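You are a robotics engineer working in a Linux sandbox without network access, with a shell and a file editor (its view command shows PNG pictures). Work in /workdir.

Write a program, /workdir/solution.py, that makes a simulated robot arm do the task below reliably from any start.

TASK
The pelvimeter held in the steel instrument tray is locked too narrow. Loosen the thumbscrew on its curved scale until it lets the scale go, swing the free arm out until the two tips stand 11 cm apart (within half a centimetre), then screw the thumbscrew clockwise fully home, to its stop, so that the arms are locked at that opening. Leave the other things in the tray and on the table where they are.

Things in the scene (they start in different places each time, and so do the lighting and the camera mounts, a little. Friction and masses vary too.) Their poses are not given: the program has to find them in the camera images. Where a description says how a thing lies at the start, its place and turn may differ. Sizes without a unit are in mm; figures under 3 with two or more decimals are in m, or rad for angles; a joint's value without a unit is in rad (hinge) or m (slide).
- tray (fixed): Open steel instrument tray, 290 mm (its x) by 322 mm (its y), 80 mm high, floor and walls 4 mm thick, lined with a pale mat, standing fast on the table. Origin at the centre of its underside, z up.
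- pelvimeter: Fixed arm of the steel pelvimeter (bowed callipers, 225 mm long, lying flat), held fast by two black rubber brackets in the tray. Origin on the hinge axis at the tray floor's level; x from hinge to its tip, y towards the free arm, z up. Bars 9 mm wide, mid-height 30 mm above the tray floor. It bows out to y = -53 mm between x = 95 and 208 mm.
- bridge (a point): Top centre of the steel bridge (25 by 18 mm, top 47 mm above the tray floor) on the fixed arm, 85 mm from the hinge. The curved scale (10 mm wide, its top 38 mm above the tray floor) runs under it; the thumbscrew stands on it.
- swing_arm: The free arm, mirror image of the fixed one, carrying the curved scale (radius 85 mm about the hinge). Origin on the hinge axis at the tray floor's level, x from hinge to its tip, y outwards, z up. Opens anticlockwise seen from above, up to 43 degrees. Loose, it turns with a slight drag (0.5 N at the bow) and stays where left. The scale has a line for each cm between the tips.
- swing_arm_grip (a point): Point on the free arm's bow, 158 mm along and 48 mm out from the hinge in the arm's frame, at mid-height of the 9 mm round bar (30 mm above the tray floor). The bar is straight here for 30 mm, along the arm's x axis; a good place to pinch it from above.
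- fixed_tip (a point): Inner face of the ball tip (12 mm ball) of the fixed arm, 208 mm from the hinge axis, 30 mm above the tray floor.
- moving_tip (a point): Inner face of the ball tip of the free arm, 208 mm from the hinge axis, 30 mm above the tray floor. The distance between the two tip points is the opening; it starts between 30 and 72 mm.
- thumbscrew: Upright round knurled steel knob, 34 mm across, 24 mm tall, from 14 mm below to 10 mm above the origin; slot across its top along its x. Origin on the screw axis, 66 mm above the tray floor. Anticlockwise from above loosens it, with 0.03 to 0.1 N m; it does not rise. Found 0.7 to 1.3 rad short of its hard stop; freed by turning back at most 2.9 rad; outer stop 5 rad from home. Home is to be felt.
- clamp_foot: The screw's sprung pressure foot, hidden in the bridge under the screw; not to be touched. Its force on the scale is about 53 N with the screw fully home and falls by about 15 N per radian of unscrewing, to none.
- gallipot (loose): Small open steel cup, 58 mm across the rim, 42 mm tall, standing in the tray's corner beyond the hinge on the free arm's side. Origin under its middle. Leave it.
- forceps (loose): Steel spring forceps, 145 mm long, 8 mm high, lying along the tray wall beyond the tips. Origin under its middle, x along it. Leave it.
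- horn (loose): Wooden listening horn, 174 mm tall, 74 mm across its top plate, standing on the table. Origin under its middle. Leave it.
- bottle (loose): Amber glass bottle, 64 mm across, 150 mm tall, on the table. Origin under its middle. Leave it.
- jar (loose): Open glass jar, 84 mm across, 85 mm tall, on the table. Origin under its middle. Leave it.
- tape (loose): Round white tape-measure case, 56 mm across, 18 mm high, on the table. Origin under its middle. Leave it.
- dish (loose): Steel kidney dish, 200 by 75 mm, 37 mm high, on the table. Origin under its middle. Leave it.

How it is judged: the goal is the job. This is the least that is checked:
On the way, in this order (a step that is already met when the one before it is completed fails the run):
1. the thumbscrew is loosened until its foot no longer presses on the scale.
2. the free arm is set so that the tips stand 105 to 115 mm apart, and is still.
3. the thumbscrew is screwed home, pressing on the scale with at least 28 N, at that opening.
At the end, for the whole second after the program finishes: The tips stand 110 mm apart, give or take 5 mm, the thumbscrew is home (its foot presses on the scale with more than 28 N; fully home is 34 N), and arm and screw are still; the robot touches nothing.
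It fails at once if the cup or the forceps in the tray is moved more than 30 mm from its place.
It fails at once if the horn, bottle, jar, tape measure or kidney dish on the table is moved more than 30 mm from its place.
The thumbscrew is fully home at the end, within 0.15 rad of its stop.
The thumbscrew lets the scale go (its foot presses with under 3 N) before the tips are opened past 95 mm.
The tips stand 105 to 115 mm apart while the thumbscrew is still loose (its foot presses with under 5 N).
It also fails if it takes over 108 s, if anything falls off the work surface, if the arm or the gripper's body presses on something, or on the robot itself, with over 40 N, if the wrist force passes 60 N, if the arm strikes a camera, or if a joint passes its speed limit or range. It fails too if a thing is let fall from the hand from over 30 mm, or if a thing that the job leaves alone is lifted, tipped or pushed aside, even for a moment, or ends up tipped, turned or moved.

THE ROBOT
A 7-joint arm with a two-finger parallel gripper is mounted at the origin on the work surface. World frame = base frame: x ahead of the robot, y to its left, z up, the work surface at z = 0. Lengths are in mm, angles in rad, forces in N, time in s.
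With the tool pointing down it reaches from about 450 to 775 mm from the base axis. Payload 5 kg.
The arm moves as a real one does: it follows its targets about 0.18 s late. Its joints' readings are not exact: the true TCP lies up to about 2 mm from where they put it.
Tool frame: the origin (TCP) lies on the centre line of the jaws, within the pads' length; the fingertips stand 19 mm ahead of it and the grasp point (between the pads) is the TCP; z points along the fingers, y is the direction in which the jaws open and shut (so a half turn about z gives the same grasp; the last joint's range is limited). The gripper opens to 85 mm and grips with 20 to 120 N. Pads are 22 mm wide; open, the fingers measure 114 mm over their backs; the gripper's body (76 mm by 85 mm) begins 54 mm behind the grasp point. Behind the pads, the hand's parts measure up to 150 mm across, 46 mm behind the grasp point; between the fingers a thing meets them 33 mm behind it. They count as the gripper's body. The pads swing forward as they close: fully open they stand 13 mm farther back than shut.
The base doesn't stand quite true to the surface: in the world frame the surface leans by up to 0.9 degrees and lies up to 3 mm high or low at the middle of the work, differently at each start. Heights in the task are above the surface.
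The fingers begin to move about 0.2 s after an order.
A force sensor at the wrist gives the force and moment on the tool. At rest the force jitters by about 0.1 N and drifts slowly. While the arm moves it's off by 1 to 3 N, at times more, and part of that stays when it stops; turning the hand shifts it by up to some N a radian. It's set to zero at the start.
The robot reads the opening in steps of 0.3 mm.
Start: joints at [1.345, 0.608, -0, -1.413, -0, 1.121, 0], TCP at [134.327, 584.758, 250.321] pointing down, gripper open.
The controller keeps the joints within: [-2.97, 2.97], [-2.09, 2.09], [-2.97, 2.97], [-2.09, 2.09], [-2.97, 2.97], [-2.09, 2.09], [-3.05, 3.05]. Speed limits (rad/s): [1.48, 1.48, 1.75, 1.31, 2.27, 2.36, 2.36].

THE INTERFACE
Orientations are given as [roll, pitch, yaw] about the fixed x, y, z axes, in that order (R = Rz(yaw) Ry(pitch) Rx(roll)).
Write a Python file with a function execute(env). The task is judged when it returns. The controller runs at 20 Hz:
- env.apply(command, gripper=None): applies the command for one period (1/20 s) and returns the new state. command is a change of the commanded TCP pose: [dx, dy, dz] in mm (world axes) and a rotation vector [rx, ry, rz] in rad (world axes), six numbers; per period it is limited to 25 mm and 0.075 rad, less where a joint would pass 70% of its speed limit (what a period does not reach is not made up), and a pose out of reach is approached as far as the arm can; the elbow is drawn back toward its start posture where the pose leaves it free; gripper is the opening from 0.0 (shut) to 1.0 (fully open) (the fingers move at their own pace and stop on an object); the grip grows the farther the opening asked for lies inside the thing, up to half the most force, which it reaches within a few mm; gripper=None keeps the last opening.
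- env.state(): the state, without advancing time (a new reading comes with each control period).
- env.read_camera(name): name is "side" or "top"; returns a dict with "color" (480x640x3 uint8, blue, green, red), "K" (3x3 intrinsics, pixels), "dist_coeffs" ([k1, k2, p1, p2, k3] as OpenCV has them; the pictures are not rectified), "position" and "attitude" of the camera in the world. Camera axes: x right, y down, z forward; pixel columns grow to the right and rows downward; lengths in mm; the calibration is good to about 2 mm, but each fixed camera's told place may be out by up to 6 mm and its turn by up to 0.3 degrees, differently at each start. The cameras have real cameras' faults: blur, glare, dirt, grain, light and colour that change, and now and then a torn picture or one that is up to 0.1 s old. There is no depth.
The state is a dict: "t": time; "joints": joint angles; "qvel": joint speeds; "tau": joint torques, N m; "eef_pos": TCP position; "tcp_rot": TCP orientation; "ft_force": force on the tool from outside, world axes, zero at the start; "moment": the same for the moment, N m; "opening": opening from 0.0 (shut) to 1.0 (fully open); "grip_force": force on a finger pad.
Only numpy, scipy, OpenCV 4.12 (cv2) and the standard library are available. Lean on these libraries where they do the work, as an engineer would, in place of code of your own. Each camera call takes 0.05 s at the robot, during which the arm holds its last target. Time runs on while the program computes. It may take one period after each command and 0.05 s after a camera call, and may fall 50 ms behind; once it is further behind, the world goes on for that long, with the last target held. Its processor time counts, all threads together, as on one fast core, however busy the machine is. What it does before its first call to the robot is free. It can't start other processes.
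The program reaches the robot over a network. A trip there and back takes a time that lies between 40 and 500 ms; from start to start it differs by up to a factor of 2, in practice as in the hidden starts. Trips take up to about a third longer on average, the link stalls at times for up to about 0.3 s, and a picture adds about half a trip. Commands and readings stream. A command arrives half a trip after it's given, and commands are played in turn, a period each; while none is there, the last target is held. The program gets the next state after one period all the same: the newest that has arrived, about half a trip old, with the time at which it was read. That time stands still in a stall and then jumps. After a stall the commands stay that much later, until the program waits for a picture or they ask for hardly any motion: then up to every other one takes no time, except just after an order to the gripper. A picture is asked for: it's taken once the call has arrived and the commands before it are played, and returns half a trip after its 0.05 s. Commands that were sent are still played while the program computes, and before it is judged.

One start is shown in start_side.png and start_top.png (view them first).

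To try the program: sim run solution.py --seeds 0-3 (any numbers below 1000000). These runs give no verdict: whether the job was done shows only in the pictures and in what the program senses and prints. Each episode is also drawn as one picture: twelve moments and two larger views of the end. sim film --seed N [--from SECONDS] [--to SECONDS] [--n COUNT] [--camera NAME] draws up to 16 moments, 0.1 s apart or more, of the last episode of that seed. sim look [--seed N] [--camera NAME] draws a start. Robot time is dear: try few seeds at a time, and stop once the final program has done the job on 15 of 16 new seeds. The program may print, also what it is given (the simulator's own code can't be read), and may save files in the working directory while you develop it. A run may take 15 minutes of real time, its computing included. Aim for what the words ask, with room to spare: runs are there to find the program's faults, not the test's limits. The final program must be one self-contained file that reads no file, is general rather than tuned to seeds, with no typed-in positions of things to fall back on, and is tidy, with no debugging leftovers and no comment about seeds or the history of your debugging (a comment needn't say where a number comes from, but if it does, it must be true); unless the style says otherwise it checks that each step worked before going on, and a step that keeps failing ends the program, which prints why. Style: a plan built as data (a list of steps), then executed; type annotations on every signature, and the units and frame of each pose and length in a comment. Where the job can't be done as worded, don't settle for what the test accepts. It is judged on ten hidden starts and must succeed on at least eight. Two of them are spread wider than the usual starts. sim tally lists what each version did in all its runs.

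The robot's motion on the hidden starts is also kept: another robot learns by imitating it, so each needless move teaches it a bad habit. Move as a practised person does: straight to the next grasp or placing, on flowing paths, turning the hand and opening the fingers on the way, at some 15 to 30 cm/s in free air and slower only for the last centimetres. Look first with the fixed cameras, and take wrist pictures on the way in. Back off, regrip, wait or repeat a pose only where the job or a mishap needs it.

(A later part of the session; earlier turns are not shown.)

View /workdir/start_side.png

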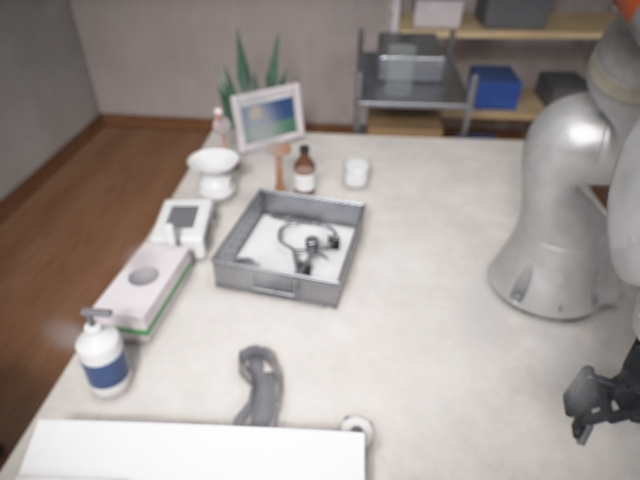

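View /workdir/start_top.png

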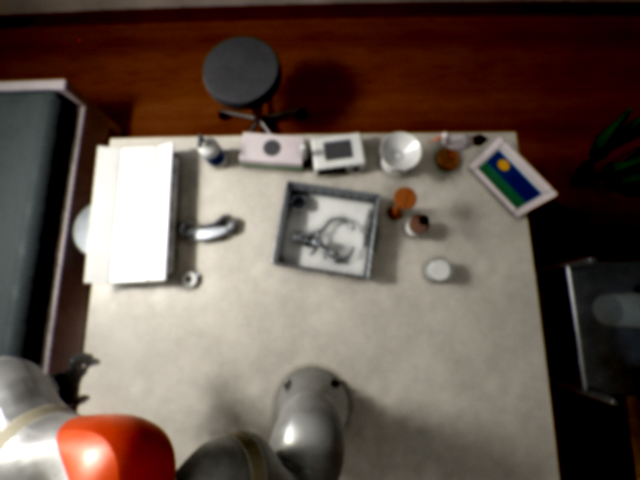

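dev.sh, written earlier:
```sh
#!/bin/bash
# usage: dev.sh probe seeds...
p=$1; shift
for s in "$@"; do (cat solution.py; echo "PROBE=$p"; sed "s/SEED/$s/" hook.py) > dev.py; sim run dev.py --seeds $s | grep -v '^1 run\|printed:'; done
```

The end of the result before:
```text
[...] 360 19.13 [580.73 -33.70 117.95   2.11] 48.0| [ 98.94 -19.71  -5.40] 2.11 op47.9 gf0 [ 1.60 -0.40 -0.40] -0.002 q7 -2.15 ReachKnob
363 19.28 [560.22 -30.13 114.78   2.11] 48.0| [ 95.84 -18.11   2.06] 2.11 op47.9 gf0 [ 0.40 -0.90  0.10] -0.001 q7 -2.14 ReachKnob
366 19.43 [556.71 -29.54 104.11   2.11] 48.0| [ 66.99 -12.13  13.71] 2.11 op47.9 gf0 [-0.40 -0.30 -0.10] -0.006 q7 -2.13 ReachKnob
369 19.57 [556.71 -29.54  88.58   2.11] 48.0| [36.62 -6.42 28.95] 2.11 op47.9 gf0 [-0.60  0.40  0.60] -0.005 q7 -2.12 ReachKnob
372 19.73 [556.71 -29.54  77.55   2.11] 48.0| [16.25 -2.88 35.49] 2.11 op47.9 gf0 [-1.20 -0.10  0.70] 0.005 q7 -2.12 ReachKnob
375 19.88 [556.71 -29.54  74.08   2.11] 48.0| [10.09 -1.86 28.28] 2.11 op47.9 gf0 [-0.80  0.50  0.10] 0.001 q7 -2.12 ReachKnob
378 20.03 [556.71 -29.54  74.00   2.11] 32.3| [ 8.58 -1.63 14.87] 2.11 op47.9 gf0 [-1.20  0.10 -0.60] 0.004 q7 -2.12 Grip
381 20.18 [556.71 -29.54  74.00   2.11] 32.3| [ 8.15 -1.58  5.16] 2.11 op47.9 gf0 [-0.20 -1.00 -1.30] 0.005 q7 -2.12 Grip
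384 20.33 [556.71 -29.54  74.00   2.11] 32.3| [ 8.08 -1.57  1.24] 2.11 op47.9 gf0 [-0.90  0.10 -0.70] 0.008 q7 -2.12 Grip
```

```bash
cd /workdir; python3 - <<'E'
s=open('solution.py').read()
def rep(a,b,new):
    global s
    i=s.index(a); j=s.index(b,i); s=s[:i]+new+s[j:]
s=s.replace('''TURN_RATE = 1.3  # rad/s
''','''TURN_RATE = 1.3  # rad/s
ELBOW_RATE = 0.8  # rad/s; the controller drops what is asked beyond 0.92
SHOULDER_Z, UPPER_ARM, FOREARM, WRIST_TO_TCP = 360.0, 420.0, 400.0, 281.0  # mm
''')
s=s.replace('''def progress(''','''def elbow_angle(poses: Array) -> Array:
    """The elbow's bend at each of some hand poses."""
    span2 = poses[:, 0] ** 2 + poses[:, 1] ** 2 + (poses[:, 2] + WRIST_TO_TCP - SHOULDER_Z) ** 2
    return np.arccos(np.clip((span2 - UPPER_ARM ** 2 - FOREARM ** 2) / (2 * UPPER_ARM * FOREARM), -1, 1))


def progress(''')
rep("    def check_force","    def let_go",'''    def check_force(self) -> None:
        force = np.linalg.norm(self.state["ft_force"])
        require(force < FORCE_LIMIT, f"the hand met {force:.0f} N")

    def travel(self, goal: Array, opening: float) -> None:
        """Go to a hand pose, setting the opening (mm) on the way, and see that the hand gets there."""
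        for target in hop(self.target, goal):
            self.send(target, opening)
            self.check_force()
        for _ in ticks(2.0):
            miss = goal[:3] - self.state["eef_pos"]
            if np.linalg.norm(miss[:2]) < 1.0 and abs(miss[2]) < 20.0:
                return
            self.send()
        self.target[:3] = self.state["eef_pos"]
        raise StepFailed(f"the hand stopped {np.linalg.norm(miss):.0f} mm from its goal")

    def shift(self, change: Array, duration: float) -> None:
        """A short straight move; `change` is in mm, world axes."""
        start = self.target.copy()
        for t in ticks(duration):
            self.send(start + np.r_[change, 0.0] * progress(t, duration / 2, duration / 2))

    def grip(self, width: float, squeeze: float) -> None:
        """Close on a thing `width` mm wide, asking for `squeeze` mm less."""
        for _ in ticks(2.5):
            self.send(opening=width - squeeze)
            if self.state["grip_force"] > 5.0 and self.opening < width:
                return
        raise StepFailed(f"the fingers stopped at {self.opening:.1f} mm, not on a thing of {width:.0f} mm")

''')
rep("    def lift","    def yielding",'''    def lift(self) -> None:
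        self.shift(np.array([0.0, 0.0, max(CLEAR_Z + 30.0 - self.target[2], 0.0)]), 0.8)

''')
s=s.replace('''class Hand:''','''def hop(start: Array, goal: Array) -> Array:
    """Hand poses, one a period: up, across and down in one flowing move that curves round the base."""
    first, last = (np.array([np.hypot(*pose[:2]), azimuth(pose), pose[3]]) for pose in (start, goal))
    length = np.hypot(last[0] - first[0], (last[1] - first[1]) * (last[0] + first[0]) / 2)
    summit = max(start[2], CLEAR_Z)
    rise, drop = summit - start[2], summit - goal[2]
    ramp = 0.45  # s
    up, down = max(rise / SPEED, 0.25), max(drop / (0.6 * SPEED), 0.4)
    set_off = 0.6 * (up + ramp) if rise > 1.0 else 0.0
    across = max(length / SPEED, abs(last[2] - first[2]) / TURN_RATE, ramp)
    while True:
        sink = set_off + across + ramp - 0.4 * (down + ramp)
        poses = []
        for t in ticks(sink + down + ramp):
            radius, bearing, yaw = first + (last - first) * progress(t - set_off, across, ramp)
            z = start[2] + rise * progress(t, up, ramp) - drop * progress(t - sink, down, ramp)
            poses.append([*radius * direction(bearing), z, yaw])
        if np.abs(np.diff(elbow_angle(np.array(poses)))).max() <= ELBOW_RATE * PERIOD or across > 4.0:
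            return np.array(poses)
        across *= 1.1


class Hand:''')
rep('''@dataclass(frozen=True)
class FeelKnob''','''@dataclass(frozen=True)
class Grip''','''@dataclass(frozen=True)
class FeelKnob:
    """Close gently until one pad meets the knob, and centre the hand on what it feels.

    The opening at the touch gives the knob's place across the jaws, the moment its place along them.
    """
    rate: float  # mm/s at which the opening narrows
    lead: float  # mm by which the order may run ahead of the measured opening; bounds the force

    def run(self, hand: Hand, job: Pelvimeter) -> None:
        pads, jaw = direction(hand.target[3] + np.array([0.0, np.pi / 2]))
        self.close_until_touch(hand, jaw)
        side = np.sign(hand.wrench[:2] @ jaw)
        across = hand.yielding() @ jaw + side * (hand.opening - KNOB_WIDTH) / 2
        centred = hand.target + np.r_[(across - hand.target[:2] @ jaw) * jaw, 0.0, 0.0]
        loads = []  # (force across the jaws, its moment in N mm)
        for _ in ticks(1.5):
            push, drag = hand.wrench[:2] @ jaw, hand.wrench[:2] @ pads
            if side * push < 2.0:
                break
            loads.append((push, 1000 * hand.wrench[3] + side * hand.opening / 2 * drag))
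            hand.send(hand.target + 0.5 * (centred - hand.target))
        pushes, moments = np.array(loads).T
        along = float(np.clip(pushes @ moments / (pushes @ pushes), -PAD_HALF_WIDTH, PAD_HALF_WIDTH))
        job.knob = centred[:2] + along * pads
        hand.shift(np.r_[job.knob - hand.target[:2], 0.0], 0.3)
        require(abs(along) < PAD_HALF_WIDTH - 1.5, "the knob met the edge of a pad")

    def close_until_touch(self, hand: Hand, jaw: Array) -> None:
        """Stop short of the knob's width and go on sideways, so that only one pad can touch."""
        narrowest, order, crept = KNOB_WIDTH + 2.5, hand.opening, 0.0  # mm
        for _ in ticks(8.0):
            if hand.touching and abs(hand.wrench[:2] @ jaw) > 3.0:
                return
            order = max(order - self.rate * PERIOD, min(order, hand.opening - self.lead), narrowest)
            behind = np.linalg.norm(hand.target[:2] - hand.place)
            creep = 0.2 if order == narrowest and behind < 2.0 else 0.0
            crept += creep
            require(crept < 10.0, "the knob is not between the fingers")
            hand.send(hand.target + np.r_[creep * jaw, 0.0, 0.0], order)
        raise StepFailed("the knob was not felt")


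''')
s=s.replace("    FeelKnob(),","    FeelKnob(rate=11.0, lead=6.5),").replace("opening=68.0","opening=62.0").replace("Grip(width=BAR_WIDTH, squeeze=1.7)","Grip(width=BAR_WIDTH, squeeze=1.1)")
open('solution.py','w').write(s)
E
./dev.sh 1 3; python3 show.py runs/log_3.pkl 110 1000 3
```

```text
seed 3: ran (43.16 s, 0.51 s of it while the program computed)
  peaks (forces smoothed over 0.04 s; joint_speed as a share of its limit): {'wrist_N': 15.01, 'joint_speed': 0.56}
    Done: the arm is set and the screw is home.
    Look 0.0 ReachKn 5.3 FeelKno 9.2 Grip 9.7 Unscrew 12.7 Release 13.2 ReachBo 15.2 Grip 16.0 Swing 17.7 Release 18.2 ReachKn 20.3 Grip 20.9 ScrewHo 25.5 Release 26.0 Withdra 26.8
    peak {'FeelKnob': 16, 'Grip': 14, 'Unscrew': 12, 'Release': 12, 'Swing': 12, 'ScrewHome': 12} Mz 0.74 q7 -2.15 2.00 q4 -1.65
    look err [ 0.6 -6.7] feel err [ 0.3 -0.4] knob [557. -29.] yaw -89.6 th0 8.9 home -1.22
    tips outward err fixed 0.46 moving 2.23  => gap 112.6 f 5.4
seed 3 drawn, picture: /workdir/pics/film_35_3.png
110 6.62 [557.33 -35.83  74.00  -1.47] 47.3| [-0.01 -0.00 -0.01] -1.47 op51.7 gf0 [ 0.20 -0.40 -0.20] 0.000 q7 1.25 FeelKnob
113 6.77 [557.33 -35.83  74.00  -1.47] 45.6| [-0.01 -0.00 -0.00] -1.47 op50.1 gf0 [ 0.10 -0.30 -0.30] 0.001 q7 1.26 FeelKnob
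116 6.92 [557.33 -35.83  74.00  -1.47] 44.0| [-0.01 -0.00 -0.01] -1.47 op48.5 gf0 [ 0.20 -0.40 -0.40] 0.004 q7 1.27 FeelKnob
119 7.07 [557.33 -35.83  74.00  -1.47] 42.3| [-0.00 -0.00 -0.01] -1.47 op46.9 gf0 [-0.10 -0.50 -0.00] 0.000 q7 1.28 FeelKnob
122 7.22 [557.33 -35.83  74.00  -1.47] 40.7| [-0.01 -0.00 -0.01] -1.47 op45.0 gf0 [ 0.10 -0.60 -0.40] -0.002 q7 1.28 FeelKnob
125 7.32 [557.33 -35.83  74.00  -1.47] 39.0| [-0.00 -0.01 -0.01] -1.47 op43.9 gf0 [-0.00 -0.30 -0.40] -0.007 q7 1.29 FeelKnob
128 7.52 [557.33 -35.83  74.00  -1.47] 37.4| [-0.00  0.00  0.00] -1.47 op41.8 gf0 [ 0.10 -0.40 -0.40] -0.007 q7 1.29 FeelKnob
131 7.67 [557.73 -35.79  74.00  -1.47] 36.5| [-0.40 -0.05 -0.01] -1.47 op40.2 gf0 [-0.00 -0.40 -0.20] -0.004 q7 1.30 FeelKnob
134 7.82 [558.32 -35.72  74.00  -1.47] 36.5| [-1.00 -0.11 -0.01] -1.47 op38.8 gf0 [ 0.10 -0.50 -0.10] 0.001 q7 1.30 FeelKnob
137 7.96 [558.92 -35.66  74.00  -1.47] 36.5| [-1.49 -0.16 -0.00] -1.47 op37.5 gf0 [-0.00 -0.60 -0.20] -0.001 q7 1.31 FeelKnob
140 8.12 [559.52 -35.60  74.00  -1.47] 36.5| [-1.61 -0.17 -0.00] -1.47 op36.4 gf0 [-0.10 -0.90 -0.10] -0.001 q7 1.31 FeelKnob
143 8.27 [560.11 -35.54  74.00  -1.47] 36.5| [-1.64 -0.17 -0.00] -1.47 op36.4 gf0 [-0.20 -0.60 -0.40] -0.002 q7 1.32 FeelKnob
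146 8.42 [560.71 -35.47  74.00  -1.47] 36.5| [-1.75 -0.18 -0.03] -1.47 op36.4 gf1 [-2.50 -1.20  0.10] 0.012 q7 1.32 FeelKnob
149 8.57 [558.49 -35.71  74.00  -1.47] 36.5| [ 0.68  0.08 -0.10] -1.47 op36.4 gf4 [-7.40 -1.60  3.00] 0.046 q7 1.33 FeelKnob
152 8.72 [557.78 -35.78  74.00  -1.47] 36.5| [ 1.57  0.17 -0.15] -1.47 op36.4 gf6 [-12.90  -2.00   6.50] 0.081 q7 1.33 FeelKnob
155 8.87 [557.69 -35.79  74.00  -1.47] 36.5| [ 1.46  0.14 -0.13] -1.47 op36.4 gf3 [-6.30 -1.10  2.80] 0.032 q7 1.33 FeelKnob
158 9.02 [557.56 -34.55  74.00  -1.47] 36.5| [ 0.91 -1.17 -0.00] -1.47 op36.4 gf0 [-0.10 -0.40 -0.60] -0.010 q7 1.34 FeelKnob
161 9.17 [557.05 -29.72  74.00  -1.47] 36.5| [ 0.85 -6.06 -0.00] -1.47 op36.4 gf0 [-0.30 -0.40 -0.40] -0.001 q7 1.34 FeelKnob
164 9.32 [557.03 -29.52  74.00  -1.47] 32.3| [ 0.68 -5.97 -0.00] -1.47 op36.4 gf0 [-0.60 -1.00 -0.60] -0.006 q7 1.34 Grip
167 9.47 [557.03 -29.52  74.00  -1.47] 32.3| [ 0.34 -3.06 -0.00] -1.47 op36.4 gf0 [-0.60 -0.70 -0.10] -0.003 q7 1.35 Grip
170 9.62 [557.03 -29.52  74.00  -1.47] 32.3| [ 0.09 -0.76  0.00] -1.47 op36.4 gf0 [-0.40 -0.60 -0.20] 0.001 q7 1.36 Grip
173 9.77 [556.98 -29.62  74.00  -1.47] 32.3| [-0.00 -0.27  0.13] -1.47 op32.9 gf31 [-3.30 -3.90  6.70] 0.024 q7 1.36 Unscrew
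176 9.92 [556.92 -29.82  74.00  -1.43] 32.3| [ 0.06 -0.05  0.13] -1.47 op32.9 gf31 [-3.30 -4.80  6.60] 0.029 q7 1.37 Unscrew
179 10.07 [556.89 -29.92  74.00  -1.32] 32.3| [0.08 0.05 0.13] -1.47 op32.9 gf31 [-3.00 -4.30  6.40] 0.012 q7 1.37 Unscrew
182 10.21 [556.87 -29.97  74.00  -1.14] 32.3| [0.07 0.06 0.13] -1.46 op32.9 gf31 [-2.60 -3.10  6.10] -0.053 q7 1.36 Unscrew
185 10.37 [556.86 -29.99  74.00  -0.95] 32.3| [0.08 0.06 0.13] -1.39 op32.9 gf31 [-3.00 -0.90  5.50] -0.071 q7 1.31 Unscrew
188 10.52 [556.88 -29.96  74.00  -0.75] 32.3| [0.11 0.06 0.12] -1.27 op32.9 gf31 [-0.90  0.30  6.60] -0.066 q7 1.21 Unscrew
191 10.67 [556.93 -29.90  74.00  -0.56] 32.3| [0.09 0.05 0.12] -1.09 op32.9 gf31 [-0.00  0.90  6.40] -0.065 q7 1.07 Unscrew
194 10.82 [557.01 -29.82  74.00  -0.36] 32.3| [0.08 0.04 0.12] -0.90 op32.9 gf31 [1.00 3.00 6.90] -0.062 q7 0.91 Unscrew
197 10.97 [557.09 -29.73  74.00  -0.17] 32.3| [0.07 0.04 0.14] -0.70 op32.9 gf31 [1.90 2.70 6.10] -0.058 q7 0.75 Unscrew
200 11.11 [557.18 -29.62  74.00   0.03] 32.3| [0.04 0.02 0.14] -0.52 op32.9 gf31 [1.50 3.30 6.00] -0.077 q7 0.60 Unscrew
203 11.27 [557.24 -29.50  74.00   0.22] 32.3| [0.05 0.03 0.15] -0.32 op32.9 gf31 [0.70 3.70 5.40] -0.071 q7 0.43 Unscrew
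206 11.42 [557.30 -29.37  74.00   0.42] 32.3| [0.04 0.03 0.15] -0.12 op32.9 gf31 [0.90 4.20 6.80] -0.063 q7 0.26 Unscrew
209 11.57 [557.33 -29.23  74.00   0.61] 32.3| [0.04 0.02 0.16] 0.07 op32.9 gf31 [-1.20  5.40  7.60] -0.061 q7 0.09 Unscrew
212 11.72 [557.35 -29.10  74.00   0.81] 32.3| [0.03 0.02 0.15] 0.27 op32.9 gf31 [-1.70  5.20  7.70] -0.071 q7 -0.08 Unscrew
215 11.87 [557.34 -28.97  74.00   1.00] 32.3| [0.05 0.01 0.16] 0.46 op32.9 gf31 [-0.90  5.00  7.70] -0.058 q7 -0.25 Unscrew
218 12.02 [557.33 -28.84  74.00   1.20] 32.3| [0.04 0.00 0.16] 0.66 op32.9 gf31 [-3.10  4.00  8.90] -0.061 q7 -0.42 Unscrew
221 12.17 [557.28 -28.72  74.00   1.39] 32.3| [0.05 0.00 0.15] 0.85 op32.9 gf31 [-4.20  4.00  9.50] -0.058 q7 -0.60 Unscrew
224 12.32 [557.21 -28.62  74.00   1.58] 32.3| [ 0.06 -0.00  0.12] 1.05 op32.9 gf31 [-5.30  4.00  8.40] -0.045 q7 -0.77 Unscrew
227 12.47 [557.13 -28.52  74.00   1.69] 32.3| [ 0.07 -0.02  0.12] 1.24 op32.9 gf31 [-6.20  3.00  8.70] -0.046 q7 -0.95 Unscrew
230 12.61 [557.04 -28.45  74.00   1.73] 32.3| [ 0.07 -0.03  0.10] 1.43 op32.9 gf31 [-6.10  2.30  8.30] -0.045 q7 -1.12 Unscrew
233 12.77 [556.98 -28.41  74.00   1.73] 56.0| [ 0.05 -0.03  0.11] 1.60 op32.9 gf31 [-6.60  1.60  9.00] -0.037 q7 -1.27 Release
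236 12.92 [556.98 -28.41  74.00   1.73] 56.0| [0.01 0.03 0.11] 1.69 op32.9 gf31 [-4.70  1.50  7.50] -0.042 q7 -1.37 Release
239 13.07 [556.98 -28.41  74.00   1.73] 56.0| [-0.04  0.03  0.10] 1.72 op32.9 gf31 [-4.90  0.60  6.90] -0.035 q7 -1.42 Release
242 13.22 [556.98 -28.41  74.00   1.73] 56.0| [-0.06  0.01 -0.01] 1.73 op39.9 gf0 [-0.40 -0.40 -0.40] -0.001 q7 -1.44 Release
245 13.36 [556.98 -28.41  76.44   1.73] 56.0| [-0.04  0.01 -2.48] 1.73 op56.0 gf0 [-0.20 -0.20 -0.60] 0.001 q7 -1.46 ReachBow
248 13.52 [556.98 -28.41  89.54   1.73] 56.0| [ -0.04   0.01 -15.58] 1.73 op56.0 gf0 [-0.20 -0.30 -0.60] -0.000 q7 -1.47 ReachBow
251 13.67 [557.00 -28.43 108.19   1.73] 56.0| [ -0.09   0.02 -33.51] 1.73 op56.0 gf0 [-0.00 -0.10 -1.10] -0.002 q7 -1.49 ReachBow
254 13.82 [561.37 -31.32 117.23   1.73] 56.0| [ -4.51   2.88 -36.31] 1.73 op56.0 gf0 [ 0.20 -0.90 -1.40] 0.001 q7 -1.51 ReachBow
257 13.97 [578.23 -43.02 118.00   1.73] 56.0| [-21.22  14.50 -22.64] 1.73 op56.0 gf0 [-0.70 -0.10 -1.00] 0.003 q7 -1.53 ReachBow
260 14.12 [604.60 -62.99 118.00   1.73] 56.0| [-46.04  33.53  -8.59] 1.73 op56.0 gf0 [-2.00  0.70  0.10] 0.006 q7 -1.55 ReachBow
263 14.26 [627.53 -82.14 117.53   1.73] 56.0| [-60.98  47.36  -1.86] 1.73 op56.0 gf0 [-1.70  0.90 -0.80] -0.000 q7 -1.57 ReachBow
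266 14.42 [638.27 -91.73 109.79   1.73] 56.0| [-51.51  42.60   7.77] 1.73 op56.0 gf0 [-0.60  0.80 -0.10] 0.003 q7 -1.61 ReachBow
269 14.57 [639.57 -92.91  89.99   1.73] 56.0| [-28.83  25.12  27.84] 1.73 op56.0 gf0 [ 0.60 -1.30  0.10] -0.002 q7 -1.66 ReachBow
272 14.72 [639.57 -92.91  64.83   1.73] 56.0| [-10.72   9.76  50.07] 1.73 op56.0 gf0 [-0.30 -0.90  1.00] 0.009 q7 -1.70 ReachBow
275 14.86 [639.57 -92.91  47.50   1.73] 56.0| [-2.83  2.69 56.70] 1.73 op56.0 gf0 [-0.10 -1.60  0.80] -0.005 q7 -1.72 ReachBow
278 15.02 [639.57 -92.91  42.11   1.73] 56.0| [-0.38  0.55 40.50] 1.73 op56.0 gf0 [-1.00 -1.20 -0.80] 0.001 q7 -1.73 ReachBow
281 15.17 [639.57 -92.91  42.00   1.73] 56.0| [-0.00  0.15 19.35] 1.73 op56.0 gf0 [0.40 0.50 0.50] -0.000 q7 -1.73 ReachBow
284 15.32 [639.57 -92.91  42.00   1.73] 7.9| [-0.09  0.08  5.98] 1.73 op56.0 gf0 [-0.80  0.00 -1.30] -0.001 q7 -1.74 Grip
287 15.47 [639.57 -92.91  42.00   1.73] 7.9| [-0.07  0.04  1.36] 1.73 op56.0 gf0 [ 0.10 -0.20 -1.10] 0.006 q7 -1.75 Grip
290 15.62 [639.57 -92.91  42.00   1.73] 7.9| [-0.03  0.01  0.28] 1.73 op55.4 gf0 [ 0.10 -0.10 -0.40] -0.002 q7 -1.75 Grip
293 15.76 [639.57 -92.91  42.00   1.73] 7.9| [-0.01 -0.00  0.06] 1.73 op35.3 gf0 [ 0.40 -0.20 -0.50] -0.002 q7 -1.76 Grip
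296 15.92 [639.57 -92.91  42.00   1.73] 7.9| [ 0.01 -0.00  0.01] 1.73 op11.8 gf2 [ 5.70 -0.50 -1.70] -0.029 q7 -1.77 Grip
299 16.07 [639.81 -92.79  42.00   1.73] 7.9| [-0.18 -0.11  0.04] 1.73 op8.3 gf17 [0.70 0.10 0.60] -0.158 q7 -1.77 Swing
302 16.22 [642.67 -91.34  42.00   1.75] 7.9| [-3.05 -1.57  0.04] 1.73 op8.3 gf17 [ 0.60 -0.10  0.70] -0.154 q7 -1.78 Swing
305 16.36 [649.62 -87.52  42.00   1.80] 7.9| [-9.95 -5.36  0.04] 1.73 op8.3 gf17 [ 0.60 -0.30  0.60] -0.173 q7 -1.78 Swing
308 16.52 [658.84 -81.75  42.00   1.87] 7.9| [-17.99 -10.54   0.05] 1.74 op8.3 gf17 [-0.60 -0.00  0.60] -0.169 q7 -1.79 Swing
311 16.67 [667.87 -75.22  42.00   1.94] 7.9| [-22.80 -14.86   0.09] 1.77 op8.3 gf17 [-1.00 -0.50  2.20] -0.146 q7 -1.82 Swing
314 16.82 [676.44 -68.09  42.00   2.00] 7.9| [-23.90 -17.73   0.16] 1.82 op8.3 gf17 [ 0.20 -0.30  3.10] -0.153 q7 -1.86 Swing
317 16.96 [683.85 -61.06  42.00   2.07] 7.9| [-22.97 -19.36   0.24] 1.88 op8.3 gf17 [0.50 0.40 6.20] -0.151 q7 -1.91 Swing
320 17.12 [688.16 -56.56  42.00   2.10] 7.9| [-17.91 -16.93   0.34] 1.95 op8.3 gf17 [ 0.70 -0.20  7.70] -0.149 q7 -1.97 Swing
323 17.27 [689.34 -55.26  42.00   2.11] 7.9| [-10.82 -11.17   0.42] 2.02 op8.3 gf17 [ 0.80 -1.00  7.90] -0.137 q7 -2.02 Swing
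326 17.42 [689.36 -55.24  42.00   2.11] 7.9| [-4.46 -5.08  0.50] 2.07 op8.3 gf17 [-0.00 -0.50 10.30] -0.127 q7 -2.07 Swing
329 17.57 [689.36 -55.24  42.00   2.11] 7.9| [-1.03 -1.54  0.53] 2.10 op8.3 gf18 [-0.20  0.60 11.10] -0.132 q7 -2.09 Swing
332 17.72 [689.36 -55.24  42.00   2.11] 48.0| [ 0.09 -0.33  0.54] 2.11 op8.3 gf18 [-0.30  0.60 11.70] -0.136 q7 -2.11 Release
335 17.87 [689.36 -55.24  42.00   2.11] 48.0| [ 0.36 -0.06  0.55] 2.11 op8.3 gf18 [-0.40  0.60 11.20] -0.133 q7 -2.11 Release
338 18.02 [689.36 -55.24  42.00   2.11] 48.0| [ 0.42 -0.03  0.55] 2.11 op8.3 gf18 [-0.30  0.20 11.20] -0.137 q7 -2.12 Release
341 18.16 [689.36 -55.24  42.00   2.11] 48.0| [ 0.21 -0.01  0.28] 2.11 op14.2 gf0 [ 0.00 -0.70 -0.30] 0.001 q7 -2.12 Release
344 18.32 [689.36 -55.24  46.03   2.11] 48.0| [-0.00  0.00 -4.03] 2.11 op37.8 gf0 [ 0.30 -0.50 -0.20] 0.002 q7 -2.13 ReachKnob
347 18.47 [689.36 -55.24  67.70   2.11] 48.0| [ -0.00  -0.00 -25.70] 2.11 op47.9 gf0 [ 0.20 -0.60 -0.30] -0.000 q7 -2.13 ReachKnob
350 18.62 [689.35 -55.24  99.73   2.11] 48.0| [ -0.07  -0.01 -56.59] 2.11 op47.9 gf0 [ 0.50  0.20 -1.40] -0.005 q7 -2.13 ReachKnob
353 18.77 [685.37 -54.35 116.24   2.11] 48.0| [  3.82  -0.89 -62.87] 2.11 op47.9 gf0 [-0.80  0.30 -2.20] 0.006 q7 -2.14 ReachKnob
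356 18.92 [668.73 -50.69 118.00   2.11] 48.0| [ 20.74  -4.60 -40.24] 2.11 op47.9 gf0 [ 0.30 -0.10 -0.00] -0.003 q7 -2.14 ReachKnob
359 19.06 [641.32 -44.92 118.00   2.11] 48.0| [ 47.24 -10.14 -16.76] 2.11 op47.9 gf0 [ 0.70 -0.40  1.00] 0.003 q7 -2.15 ReachKnob
362 19.22 [612.18 -39.14 118.00   2.11] 48.0| [ 67.78 -13.96  -3.92] 2.11 op47.9 gf0 [ 0.80 -0.70  0.30] 0.008 q7 -2.15 ReachKnob
365 19.37 [583.61 -33.83 118.00   2.11] 48.0| [ 76.90 -14.99  -0.85] 2.11 op47.9 gf0 [ 0.10 -0.90 -0.40] 0.005 q7 -2.14 ReachKnob
368 19.52 [563.51 -30.31 116.98   2.11] 48.0| [ 70.64 -13.01   0.88] 2.11 op47.9 gf0 [ 0.70 -0.80 -0.60] 0.002 q7 -2.14 ReachKnob
371 19.67 [556.87 -29.18 109.78   2.11] 48.0| [48.87 -8.60  8.23] 2.11 op47.9 gf0 [0.00 0.80 0.10] -0.000 q7 -2.13 ReachKnob
374 19.81 [556.68 -29.15  95.46   2.11] 48.0| [24.71 -4.18 22.36] 2.11 op47.9 gf0 [ 1.00 -1.30  0.80] 0.005 q7 -2.13 ReachKnob
377 19.97 [556.68 -29.15  81.48   2.11] 48.0| [ 7.63 -1.24 33.03] 2.11 op47.9 gf0 [-2.00  0.10  0.80] -0.005 q7 -2.12 ReachKnob
380 20.12 [556.68 -29.15  74.81   2.11] 48.0| [ 1.92 -0.29 30.37] 2.11 op47.9 gf0 [-0.80 -1.00 -0.90] 0.005 q7 -2.12 ReachKnob
383 20.27 [556.68 -29.15  74.00   2.11] 48.0| [ 0.49 -0.06 17.70] 2.11 op47.9 gf0 [-0.00 -0.40 -0.60] 0.003 q7 -2.12 ReachKnob
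386 20.42 [556.68 -29.15  74.00   2.11] 32.3| [0.07 0.00 6.76] 2.11 op47.9 gf0 [-0.30 -0.50 -1.70] 0.002 q7 -2.13 Grip
389 20.57 [556.68 -29.15  74.00   2.11] 32.3| [-0.04  0.00  1.72] 2.11 op47.9 gf0 [ 0.40 -0.20 -0.50] -0.004 q7 -2.13 Grip
392 20.72 [556.68 -29.15  74.00   2.11] 32.3| [-0.01  0.00  0.38] 2.11 op47.4 gf0 [-0.60 -0.20 -0.40] -0.003 q7 -2.13 Grip
395 20.87 [556.68 -29.15  74.00   2.11] 32.3| [0.08 0.04 0.23] 2.11 op32.9 gf31 [-2.10  0.40  7.80] -0.004 q7 -2.13 Grip
398 21.01 [556.68 -29.11  74.00   2.07] 32.3| [0.08 0.01 0.22] 2.11 op32.9 gf31 [-2.40  0.40  8.30] 0.004 q7 -2.13 ScrewHome
401 21.17 [556.68 -29.10  74.00   1.96] 32.3| [ 0.08 -0.01  0.21] 2.11 op32.9 gf31 [-2.40  0.40  8.60] 0.017 q7 -2.13 ScrewHome
404 21.32 [556.68 -29.09  74.00   1.78] 32.3| [ 0.09 -0.02  0.21] 2.10 op32.9 gf31 [-2.30  0.60  8.60] 0.038 q7 -2.12 ScrewHome
407 21.47 [556.69 -29.09  74.00   1.58] 32.3| [ 0.08 -0.03  0.20] 2.03 op32.9 gf31 [-2.30  1.10  9.30] 0.042 q7 -2.07 ScrewHome
410 21.61 [556.69 -29.09  74.00   1.39] 32.3| [ 0.06 -0.04  0.19] 1.91 op32.9 gf31 [-2.40 -0.10  9.80] 0.045 q7 -1.97 ScrewHome
413 21.77 [556.69 -29.11  74.00   1.19] 32.3| [ 0.07 -0.03  0.17] 1.73 op32.9 gf31 [-0.70 -0.40 10.40] 0.044 q7 -1.83 ScrewHome
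416 21.91 [556.73 -29.14  74.00   1.00] 32.3| [ 0.07 -0.02  0.16] 1.55 op32.9 gf31 [-0.80 -0.40  9.20] 0.039 q7 -1.68 ScrewHome
419 22.07 [556.76 -29.16  74.00   0.80] 32.3| [ 0.07 -0.04  0.16] 1.34 op32.9 gf31 [ 0.10 -0.70  7.80] 0.048 q7 -1.51 ScrewHome
422 22.22 [556.81 -29.22  74.00   0.61] 32.3| [ 0.06 -0.02  0.16] 1.15 op32.9 gf31 [-0.30 -1.60  7.70] 0.049 q7 -1.35 ScrewHome
425 22.37 [556.83 -29.25  74.00   0.41] 32.3| [ 0.08 -0.03  0.17] 0.95 op32.9 gf31 [-0.80 -0.70  8.30] 0.061 q7 -1.18 ScrewHome
428 22.52 [556.87 -29.30  74.00   0.22] 32.3| [ 0.08 -0.03  0.18] 0.76 op32.9 gf31 [ 0.20 -2.20  8.80] 0.067 q7 -1.01 ScrewHome
431 22.67 [556.92 -29.37  74.00   0.02] 32.3| [ 0.07 -0.02  0.18] 0.56 op32.9 gf31 [ 0.00 -2.40  9.30] 0.071 q7 -0.84 ScrewHome
434 22.82 [556.97 -29.42  74.00  -0.17] 32.3| [ 0.04 -0.03  0.19] 0.37 op32.9 gf30 [-0.10 -3.40  8.70] 0.082 q7 -0.67 ScrewHome
437 22.97 [557.00 -29.49  74.00  -0.37] 32.3| [ 0.05 -0.02  0.20] 0.17 op32.9 gf30 [-0.20 -2.60  9.00] 0.080 q7 -0.50 ScrewHome
440 23.12 [557.03 -29.55  74.00  -0.56] 32.3| [ 0.05 -0.03  0.20] -0.02 op32.9 gf31 [-1.20 -2.40  8.40] 0.097 q7 -0.33 ScrewHome
443 23.27 [557.04 -29.63  74.00  -0.76] 32.3| [ 0.05 -0.01  0.20] -0.22 op32.9 gf31 [-2.00 -2.80  8.90] 0.093 q7 -0.15 ScrewHome
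446 23.41 [557.05 -29.71  74.00  -0.95] 32.3| [0.06 0.00 0.19] -0.40 op32.9 gf31 [-1.80 -3.30  8.70] 0.100 q7 0.01 ScrewHome
449 23.56 [557.04 -29.77  74.00  -1.15] 32.3| [0.08 0.00 0.20] -0.60 op32.9 gf31 [-2.30 -2.10  9.30] 0.102 q7 0.19 ScrewHome
< truncated lines 123-124 >
...1] 32.3| [ 0.08 -0.01  0.18] -1.00 op32.9 gf31 [-3.20 -1.40  9.50] 0.115 q7 0.56 ScrewHome
458 24.02 [556.98 -29.94  74.00  -1.64] 32.3| [ 0.08 -0.02  0.17] -1.19 op32.9 gf31 [-3.20 -1.50  8.70] 0.113 q7 0.74 ScrewHome
461 24.17 [556.94 -29.99  74.00  -1.72] 32.3| [ 0.10 -0.03  0.18] -1.38 op32.9 gf31 [-4.50 -2.70  9.00] 0.123 q7 0.92 ScrewHome
464 24.31 [556.90 -30.03  74.00  -1.79] 32.3| [ 0.10 -0.00  0.19] -1.53 op32.9 gf31 [-5.10 -1.80  8.80] 0.096 q7 1.06 ScrewHome
467 24.47 [556.86 -30.10  74.00  -1.85] 32.3| [ 0.14 -0.02  0.18] -1.65 op32.9 gf31 [-5.30 -2.50  9.40] 0.119 q7 1.18 ScrewHome
470 24.62 [556.83 -30.12  74.00  -1.92] 32.3| [0.14 0.03 0.18] -1.73 op32.9 gf31 [-3.90 -0.80  8.90] 0.145 q7 1.27 ScrewHome
473 24.77 [556.82 -30.12  74.00  -1.99] 32.3| [0.12 0.02 0.19] -1.80 op32.9 gf31 [-4.10 -0.90  8.40] 0.124 q7 1.35 ScrewHome
476 24.92 [556.81 -30.11  74.00  -2.06] 32.3| [0.10 0.01 0.17] -1.87 op32.9 gf31 [-4.10  0.20  8.20] 0.097 q7 1.42 ScrewHome
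479 25.07 [556.78 -30.08  74.00  -2.12] 32.3| [ 0.10 -0.01  0.18] -1.94 op32.9 gf31 [-3.40  0.80  8.40] 0.119 q7 1.50 ScrewHome
482 25.22 [556.77 -30.07  74.00  -2.19] 32.3| [ 0.11 -0.02  0.18] -2.01 op32.9 gf31 [-3.30  1.20  7.70] 0.106 q7 1.57 ScrewHome
485 25.37 [556.75 -30.06  74.00  -2.26] 32.3| [ 0.10 -0.02  0.18] -2.07 op32.9 gf31 [-3.10  0.60  8.50] 0.127 q7 1.65 ScrewHome
488 25.51 [556.72 -30.09  74.00  -2.30] 50.0| [0.09 0.09 0.09] -2.14 op32.9 gf31 [-2.70 -0.20  3.30] 0.689 q7 1.71 Release
491 25.67 [556.72 -30.09  74.00  -2.30] 50.0| [0.07 0.13 0.05] -2.21 op32.9 gf31 [0.40 1.40 1.90] 0.717 q7 1.79 Release
494 25.82 [556.72 -30.09  74.00  -2.30] 50.0| [0.06 0.14 0.03] -2.27 op32.9 gf31 [-0.80  0.00  1.30] 0.730 q7 1.86 Release
497 25.97 [556.72 -30.09  74.00  -2.30] 50.0| [-0.02  0.05 -0.03] -2.30 op39.9 gf0 [ 0.20 -0.30 -1.00] -0.003 q7 1.90 Release
500 26.12 [556.72 -30.09  77.17  -2.30] 50.0| [-0.04 -0.01 -3.21] -2.30 op50.1 gf0 [-0.40 -0.10 -0.80] -0.009 q7 1.92 Withdraw
503 26.27 [556.72 -30.09  93.51  -2.30] 50.0| [ -0.04  -0.01 -19.54] -2.30 op50.1 gf0 [-0.40  0.10 -0.70] -0.003 q7 1.94 Withdraw
506 26.42 [556.72 -30.09 120.11  -2.30] 50.0| [ -0.10   0.01 -45.22] -2.30 op50.1 gf0 [ 0.30 -0.20 -1.60] 0.001 q7 1.95 Withdraw
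509 26.57 [556.72 -30.09 141.06  -2.30] 50.0| [ -0.12   0.07 -58.29] -2.30 op50.1 gf0 [-1.30 -0.60 -1.00] -0.006 q7 1.97 Withdraw
512 26.72 [556.72 -30.09 147.86  -2.30] 50.0| [  0.07   0.17 -46.01] -2.30 op50.1 gf0 [-0.40 -0.70 -1.00] 0.006 q7 2.00 Withdraw
515 26.87 [556.83 -30.37 148.00  -2.30] 1.0| [  0.18   0.47 -22.96] -2.30 op50.1 gf0 [-0.30 -0.40  0.20] -0.003 q7 2.02 probe
518 27.02 [558.06 -33.68 148.00  -2.23] 1.0| [-1.09  3.70 -7.32] -2.30 op50.1 gf0 [-0.60 -0.70  0.30] -0.004 q7 2.04 probe
521 27.16 [560.86 -41.45 148.00  -2.08] 1.0| [-4.02 11.36 -1.86] -2.30 op50.1 gf0 [-0.50 -0.80 -0.30] 0.004 q7 2.05 probe
524 27.32 [564.21 -51.25 148.00  -1.88] 1.0| [-6.93 19.80 -0.41] -2.27 op35.6 gf0 [-1.10  0.30 -0.70] -0.003 q7 2.03 probe
527 27.47 [567.39 -61.22 148.00  -1.69] 1.0| [-8.46 25.07 -0.19] -2.18 op13.1 gf0 [ 0.30  0.20 -1.40] 0.003 q7 1.95 probe
530 27.62 [570.39 -71.31 148.00  -1.49] 1.0| [-8.67 27.12 -0.19] -2.02 op1.1 gf0 [ 1.70 -1.10 -1.00] 0.005 q7 1.81 probe
533 27.77 [573.21 -81.52 148.00  -1.30] 1.0| [-8.35 27.85 -0.20] -1.83 op1.1 gf0 [-1.40 -2.00 -0.00] -0.003 q7 1.64 probe
536 27.92 [575.85 -91.84 148.00  -1.10] 1.0| [-7.87 28.28 -0.20] -1.64 op1.1 gf0 [ 0.60  0.60 -1.90] -0.000 q7 1.46 probe
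539 28.07 [ 578.31 -102.28  148.00   -0.91] 1.0| [-7.35 28.62 -0.18] -1.45 op1.1 gf0 [ 0.40 -0.30 -1.10] 0.004 q7 1.28 probe
542 28.22 [ 580.57 -112.82  148.00   -0.71] 1.0| [-6.82 28.93 -0.16] -1.25 op1.1 gf0 [ 0.00 -0.60 -1.60] 0.003 q7 1.10 probe
545 28.36 [ 582.64 -123.47  148.00   -0.52] 1.0| [-6.43 29.82 -0.14] -1.07 op1.1 gf0 [-0.60 -0.20  0.70] 0.002 q7 0.93 probe
548 28.52 [ 584.52 -134.23  148.00   -0.32] 1.0| [-5.74 29.53 -0.13] -0.86 op1.1 gf0 [ 0.40  1.40 -1.00] 0.002 q7 0.73 probe
551 28.67 [ 586.12 -144.52  147.34   -0.14] 1.0| [-5.11 29.25  0.55] -0.67 op1.1 gf0 [-0.20 -1.20 -1.50] -0.005 q7 0.54 probe
554 28.81 [ 587.02 -150.97  138.78   -0.02] 1.0| [-4.08 25.62  9.12] -0.48 op1.1 gf0 [-0.30 -0.40 -0.40] -0.001 q7 0.36 probe
557 28.97 [ 587.24 -152.60  118.24    0.01] 1.0| [-2.36 16.02 29.50] -0.28 op1.1 gf0 [ 0.40 -0.90 -1.60] -0.004 q7 0.16 probe
560 29.12 [ 587.24 -152.61   92.27    0.01] 1.0| [-0.91  7.00 52.09] -0.12 op1.1 gf0 [ 0.00 -1.70  0.50] 0.002 q7 0.01 probe
563 29.27 [ 587.24 -152.61   66.67    0.01] 1.0| [-0.13  1.87 65.35] -0.03 op1.1 gf0 [ 0.40 -1.00  1.70] -0.002 q7 -0.08 probe
566 29.42 [ 587.24 -152.61   48.41    0.01] 1.0| [ 0.20  0.39 62.33] -0.00 op1.1 gf0 [ 0.80 -0.60  1.30] -0.004 q7 -0.11 probe
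569 29.57 [ 587.24 -152.61   42.21    0.01] 1.0| [ 0.26  0.05 43.68] 0.01 op1.1 gf0 [-0.20  1.00 -0.20] 0.001 q7 -0.12 probe
572 29.72 [ 587.24 -152.61   42.00    0.01] 1.0| [ 0.14  0.04 21.08] 0.01 op1.1 gf0 [-0.50 -0.40 -1.30] -0.007 q7 -0.13 probe
575 29.87 [ 587.24 -152.61   42.00    0.01] 1.0| [-0.04  0.06  6.76] 0.01 op1.1 gf0 [ 0.40 -0.40 -1.10] -0.001 q7 -0.13 probe
578 30.02 [ 587.24 -152.61   42.00    0.01] 1.0| [-0.05  0.04  1.56] 0.01 op1.1 gf0 [ 0.20 -0.30 -0.10] -0.004 q7 -0.14 probe
581 30.17 [ 587.24 -152.61   42.00    0.01] 1.0| [-0.02  0.01  0.33] 0.01 op1.1 gf0 [ 0.10 -0.60  0.10] -0.008 q7 -0.15 probe
584 30.32 [ 587.24 -152.61   42.00    0.01] 1.0| [-0.01  0.00  0.06] 0.01 op1.1 gf0 [ 0.00 -0.80 -0.10] -0.003 q7 -0.15 probe
587 30.46 [ 587.24 -152.61   42.00    0.01] 1.0| [-0.00  0.00  0.01] 0.01 op1.1 gf0 [ 0.20 -0.70 -0.20] -0.005 q7 -0.16 probe
590 30.62 [ 586.79 -152.62   42.00    0.01] 1.0| [ 0.44  0.01 -0.00] 0.01 op1.1 gf0 [ 0.10 -0.60 -0.30] -0.008 q7 -0.16 probe
593 30.77 [ 586.34 -152.62   42.00    0.01] 1.0| [ 0.89  0.00 -0.01] 0.01 op1.1 gf0 [ 0.20 -0.70 -0.20] -0.003 q7 -0.17 probe
596 30.92 [ 585.89 -152.62   42.00    0.01] 1.0| [ 1.15  0.01 -0.00] 0.01 op1.1 gf0 [ 0.20 -0.60 -0.10] 0.001 q7 -0.17 probe
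599 31.07 [ 585.44 -152.63   42.00    0.01] 1.0| [ 1.22  0.01 -0.00] 0.01 op1.1 gf0 [ 0.20 -0.50 -0.20] 0.000 q7 -0.18 probe
602 31.22 [ 584.99 -152.63   42.00    0.01] 1.0| [ 1.24  0.01 -0.01] 0.01 op1.1 gf0 [ 0.10 -0.30 -0.10] -0.004 q7 -0.18 probe
605 31.37 [ 584.54 -152.63   42.00    0.01] 1.0| [1.24 0.02 0.00] 0.01 op1.1 gf0 [ 0.10 -0.40 -0.60] -0.003 q7 -0.19 probe
608 31.52 [ 584.09 -152.64   42.00    0.01] 1.0| [1.24 0.01 0.00] 0.01 op1.1 gf0 [ 0.20 -0.10 -0.50] 0.004 q7 -0.19 probe
611 31.66 [ 583.64 -152.64   42.00    0.01] 1.0| [ 1.27  0.01 -0.00] 0.01 op1.1 gf0 [ 0.10 -0.40 -0.20] -0.006 q7 -0.19 probe
614 31.82 [ 583.19 -152.64   42.00    0.01] 1.0| [ 1.24  0.01 -0.00] 0.01 op1.1 gf0 [ 0.10 -0.60 -0.10] -0.003 q7 -0.20 probe
617 31.97 [ 582.74 -152.65   42.00    0.01] 1.0| [ 1.24  0.01 -0.00] 0.01 op1.1 gf0 [ 0.30 -0.40 -0.60] -0.005 q7 -0.20 probe
620 32.12 [ 582.29 -152.65   42.00    0.01] 1.0| [1.25 0.01 0.00] 0.01 op1.1 gf0 [ 0.20 -0.30 -0.30] 0.000 q7 -0.21 probe
623 32.27 [ 581.84 -152.65   42.00    0.01] 1.0| [ 1.24  0.02 -0.00] 0.01 op1.1 gf0 [ 0.20 -0.30 -0.50] -0.004 q7 -0.21 probe
626 32.42 [ 581.39 -152.66   42.00    0.01] 1.0| [ 1.24  0.01 -0.00] 0.01 op1.1 gf0 [-0.00 -0.50 -0.20] -0.002 q7 -0.21 probe
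629 32.57 [ 580.94 -152.66   42.00    0.01] 1.0| [ 1.24  0.01 -0.00] 0.01 op1.1 gf0 [-0.20 -0.60 -0.50] -0.005 q7 -0.21 probe
632 32.72 [ 580.49 -152.66   42.00    0.01] 1.0| [ 1.24  0.01 -0.00] 0.01 op1.1 gf0 [-0.10 -0.50 -0.30] -0.006 q7 -0.22 probe
635 32.86 [ 580.04 -152.67   42.00    0.01] 1.0| [1.27 0.00 0.00] 0.01 op1.1 gf0 [ 0.10 -0.40 -0.30] -0.005 q7 -0.22 probe
638 33.02 [ 579.59 -152.67   42.00    0.01] 1.0| [ 1.24  0.01 -0.00] 0.01 op1.1 gf0 [-0.10 -0.30 -0.10] -0.004 q7 -0.22 probe
641 33.17 [ 579.14 -152.68   42.00    0.01] 1.0| [ 1.24  0.01 -0.00] 0.01 op1.1 gf0 [ 0.20 -0.00 -0.20] -0.000 q7 -0.22 probe
644 33.32 [ 578.69 -152.68   42.00    0.01] 1.0| [1.24 0.01 0.00] 0.01 op1.1 gf0 [ 0.30 -0.50 -0.10] 0.004 q7 -0.23 probe
647 33.47 [ 578.24 -152.68   42.00    0.01] 1.0| [1.24 0.01 0.00] 0.01 op1.1 gf0 [ 0.10 -0.70 -0.30] 0.000 q7 -0.23 probe
650 33.62 [ 577.79 -152.69   42.00    0.01] 1.0| [1.31 0.01 0.02] 0.01 op1.1 gf1 [ 1.30 -0.20 -0.80] -0.005 q7 -0.23 probe
653 33.77 [ 577.49 -152.69   42.00    0.01] 1.0| [1.39 0.02 0.07] 0.01 op1.1 gf2 [ 4.10 -0.20 -1.90] -0.006 q7 -0.23 probe
656 33.92 [ 577.49 -152.69   42.00    0.01] 1.0| [1.21 0.02 0.13] 0.01 op1.1 gf4 [ 7.40  0.10 -3.80] -0.000 q7 -0.24 probe
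659 34.06 [ 577.49 -152.69   42.00    0.01] 1.0| [1.07 0.03 0.18] 0.01 op1.1 gf5 [10.30 -0.00 -5.40] -0.007 q7 -0.24 probe
662 34.22 [ 577.49 -152.69   42.00    0.01] 1.0| [1.01 0.02 0.20] 0.01 op1.1 gf6 [11.50  0.10 -6.00] -0.003 q7 -0.24 probe
665 34.36 [ 577.54 -152.67   42.00    0.01] 1.0| [0.94 0.02 0.21] 0.01 op1.1 gf6 [11.80  0.10 -6.10] -0.004 q7 -0.24 probe
668 34.52 [ 580.43 -151.96   42.00    0.03] 1.0| [-1.95 -0.70  0.20] 0.01 op1.1 gf6 [11.80  0.10 -6.20] -0.003 q7 -0.24 probe
671 34.67 [ 590.28 -149.50   42.00    0.09] 1.0| [-11.80  -3.16   0.20] 0.01 op1.1 gf6 [11.50  0.10 -5.90] -0.003 q7 -0.24 probe
674 34.82 [ 606.18 -145.54   42.00    0.20] 1.0| [-27.19  -6.90   0.11] 0.01 op1.1 gf1 [ 2.40 -1.00 -1.60] 0.008 q7 -0.25 probe
677 34.97 [ 623.40 -141.25   42.00    0.31] 1.0| [-39.62  -9.90   0.00] 0.05 op1.1 gf0 [-0.00 -0.20  0.10] -0.010 q7 -0.27 probe
680 35.12 [ 640.20 -137.06   42.00    0.43] 1.0| [-44.94 -11.22  -0.02] 0.13 op1.1 gf0 [-0.50 -0.90 -0.20] -0.003 q7 -0.33 probe
683 35.27 [ 652.45 -134.01   42.00    0.51] 1.0| [-41.57 -10.31  -0.04] 0.23 op1.1 gf0 [-0.40 -0.00 -1.10] -0.004 q7 -0.41 probe
686 35.42 [ 657.41 -132.77   42.00    0.54] 1.0| [-29.78  -7.39  -0.06] 0.34 op1.1 gf0 [-0.30  0.30  0.00] -0.000 q7 -0.49 probe
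689 35.57 [ 657.83 -132.67   42.00    0.54] 1.0| [-15.09  -3.73  -0.05] 0.44 op1.1 gf0 [0.40 1.10 0.10] 0.004 q7 -0.58 probe
692 35.72 [ 657.83 -132.67   42.00    0.54] 1.0| [-5.27 -1.28 -0.04] 0.51 op1.1 gf0 [ 1.20 -0.60 -0.10] -0.006 q7 -0.63 probe
695 35.86 [ 657.83 -132.67   42.00    0.54] 1.0| [-1.42 -0.36 -0.03] 0.53 op1.1 gf0 [ 0.40 -0.60 -1.00] -0.006 q7 -0.66 probe
698 36.02 [ 657.83 -132.67   42.00    0.54] 1.0| [-0.29 -0.06 -0.02] 0.54 op1.1 gf0 [-0.10 -0.20 -0.50] -0.002 q7 -0.67 probe
701 36.17 [ 657.83 -132.67   42.00    0.54] 1.0| [-0.06 -0.01 -0.01] 0.54 op1.1 gf0 [-0.40 -0.20 -0.70] -0.002 q7 -0.67 probe
704 36.32 [ 658.08 -132.51   42.00    0.54] 1.0| [-0.27 -0.15 -0.00] 0.54 op1.1 gf0 [-0.30 -0.30 -0.60] 0.001 q7 -0.68 probe
707 36.47 [ 658.47 -132.28   42.00    0.54] 1.0| [-0.65 -0.38 -0.00] 0.54 op1.1 gf0 [-0.40 -0.50 -0.60] 0.005 q7 -0.68 probe
710 36.62 [ 658.85 -132.05   42.00    0.54] 1.0| [-0.95 -0.57 -0.00] 0.54 op1.1 gf0 [-0.80 -0.20 -0.50] -0.004 q7 -0.68 probe
713 36.77 [ 659.24 -131.81   42.00    0.54] 1.0| [-1.04 -0.63 -0.00] 0.54 op1.1 gf0 [-0.20 -0.30 -0.50] -0.000 q7 -0.69 probe
716 36.92 [ 659.62 -131.58   42.00    0.54] 1.0| [-1.06 -0.64  0.00] 0.54 op1.1 gf0 [-0.50 -0.40 -0.40] -0.005 q7 -0.69 probe
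719 37.07 [ 660.01 -131.35   42.00    0.54] 1.0| [-1.06 -0.64 -0.00] 0.54 op1.1 gf0 [-0.20 -0.50 -0.40] 0.001 q7 -0.69 probe
722 37.21 [ 660.40 -131.12   42.00    0.54] 1.0| [-1.09 -0.66 -0.00] 0.54 op1.1 gf0 [ 0.20 -0.10 -0.40] 0.002 q7 -0.69 probe
725 37.37 [ 660.78 -130.88   42.00    0.54] 1.0| [-1.07 -0.65 -0.00] 0.54 op1.1 gf0 [ 0.30 -0.40  0.10] 0.000 q7 -0.70 probe
728 37.52 [ 661.17 -130.65   42.00    0.54] 1.0| [-1.07 -0.64 -0.00] 0.54 op1.1 gf0 [ 0.50 -0.30 -0.00] -0.001 q7 -0.70 probe
731 37.67 [ 661.55 -130.42   42.00    0.54] 1.0| [-1.07 -0.64 -0.00] 0.54 op1.1 gf0 [ 0.30 -0.60 -0.30] -0.004 q7 -0.70 probe
734 37.81 [ 661.94 -130.19   42.00    0.54] 1.0| [-1.09 -0.65  0.00] 0.54 op1.1 gf0 [-0.10 -0.40 -0.20] -0.002 q7 -0.70 probe
737 37.97 [ 662.32 -129.95   42.00    0.54] 1.0| [-1.06 -0.64  0.00] 0.54 op1.1 gf0 [-0.20 -0.30 -0.30] 0.000 q7 -0.70 probe
740 38.12 [ 662.71 -129.72   42.00    0.54] 1.0| [-1.07 -0.64 -0.01] 0.54 op1.1 gf0 [-0.30 -0.20 -0.80] 0.007 q7 -0.71 probe
743 38.27 [ 663.09 -129.49   42.00    0.54] 1.0| [-1.07 -0.64 -0.00] 0.54 op1.1 gf0 [-0.20 -0.90 -0.40] -0.014 q7 -0.71 probe
746 38.42 [ 663.48 -129.26   42.00    0.54] 1.0| [-1.06 -0.64  0.00] 0.54 op1.1 gf0 [ 0.00 -0.40 -0.40] -0.007 q7 -0.71 probe
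749 38.57 [ 663.86 -129.02   42.00    0.54] 1.0| [-1.07 -0.64  0.00] 0.54 op1.1 gf0 [ 0.10 -0.90 -0.40] -0.004 q7 -0.71 probe
752 38.72 [ 664.25 -128.79   42.00    0.54] 1.0| [-1.07 -0.64 -0.00] 0.54 op1.1 gf0 [ 0.10 -0.50 -0.30] -0.006 q7 -0.71 probe
755 38.87 [ 664.63 -128.56   42.00    0.54] 1.0| [-1.07 -0.64 -0.00] 0.54 op1.1 gf0 [-0.00 -0.60 -0.40] -0.008 q7 -0.71 probe
758 39.02 [ 665.02 -128.33   42.00    0.54] 1.0| [-1.07 -0.64 -0.00] 0.54 op1.1 gf0 [ 0.10 -0.30 -0.20] -0.003 q7 -0.71 probe
761 39.17 [ 665.40 -128.09   42.00    0.54] 1.0| [-1.06 -0.64 -0.00] 0.54 op1.1 gf0 [ 0.10 -0.50 -0.00] -0.001 q7 -0.71 probe
764 39.31 [ 665.79 -127.86   42.00    0.54] 1.0| [-1.09 -0.65 -0.00] 0.54 op1.1 gf0 [ 0.10 -0.40 -0.10] -0.002 q7 -0.71 probe
767 39.46 [ 666.17 -127.63   42.00    0.54] 1.0| [-1.11 -0.67 -0.01] 0.54 op1.1 gf0 [-0.30 -0.40 -0.20] -0.000 q7 -0.71 probe
770 39.62 [ 666.56 -127.40   42.00    0.54] 1.0| [-1.16 -0.71 -0.02] 0.54 op1.1 gf1 [-1.40 -0.90  0.50] -0.003 q7 -0.72 probe
773 39.77 [ 666.95 -127.16   42.00    0.54] 1.0| [-1.22 -0.75 -0.03] 0.54 op1.1 gf1 [-2.40 -1.50  0.90] -0.004 q7 -0.72 probe
776 39.92 [ 667.07 -127.09   42.00    0.54] 1.0| [-1.03 -0.63 -0.05] 0.54 op1.1 gf2 [-3.10 -2.00  1.30] -0.003 q7 -0.72 probe
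779 40.07 [ 667.07 -127.09   42.00    0.54] 1.0| [-0.70 -0.44 -0.06] 0.54 op1.1 gf2 [-4.10 -2.40  1.40] -0.003 q7 -0.72 probe
782 40.22 [ 667.07 -127.09   42.00    0.54] 1.0| [-0.45 -0.29 -0.06] 0.54 op1.1 gf2 [-4.50 -2.60  1.60] -0.004 q7 -0.72 probe
785 40.37 [ 667.07 -127.09   42.00    0.54] 1.0| [-0.37 -0.25 -0.06] 0.54 op1.1 gf3 [-5.00 -2.70  1.60] -0.010 q7 -0.72 probe
788 40.52 [ 666.59 -127.38   42.00    0.54] 1.0| [ 0.11  0.05 -0.07] 0.54 op1.1 gf3 [-4.90 -2.90  1.40] -0.007 q7 -0.72 probe
791 40.67 [ 663.29 -129.37   42.00    0.54] 1.0| [ 3.43  2.05 -0.06] 0.54 op1.1 gf3 [-4.70 -3.00  1.40] -0.003 q7 -0.72 probe
794 40.82 [ 661.94 -130.19   42.00    0.54] 1.0| [ 4.71  2.81 -0.06] 0.54 op1.1 gf2 [-3.70 -2.50  1.40] -0.011 q7 -0.72 probe
797 40.97 [ 661.94 -130.19   46.54    0.54] 1.0| [ 3.35  1.97 -4.56] 0.54 op1.1 gf0 [ 0.40 -0.60 -0.40] -0.003 q7 -0.72 probe
800 41.10 [ 661.94 -130.19   69.95    0.54] 1.0| [  1.32   0.77 -27.95] 0.54 op1.1 gf0 [-0.30 -0.40 -0.20] 0.002 q7 -0.73 probe
803 41.27 [ 661.94 -130.19  108.06    0.54] 1.0| [  0.18   0.17 -64.75] 0.54 op1.1 gf0 [ 0.30 -0.70 -1.20] -0.008 q7 -0.73 probe
806 41.42 [ 661.94 -130.19  138.06    0.54] 1.0| [ -0.09   0.10 -83.55] 0.54 op1.1 gf0 [-1.30 -2.60 -3.00] -0.004 q7 -0.73 probe
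809 41.57 [ 661.94 -130.19  147.81    0.54] 1.0| [  0.15  -0.02 -65.93] 0.54 op1.1 gf0 [ 0.70  0.70 -0.50] 0.001 q7 -0.73 probe
```

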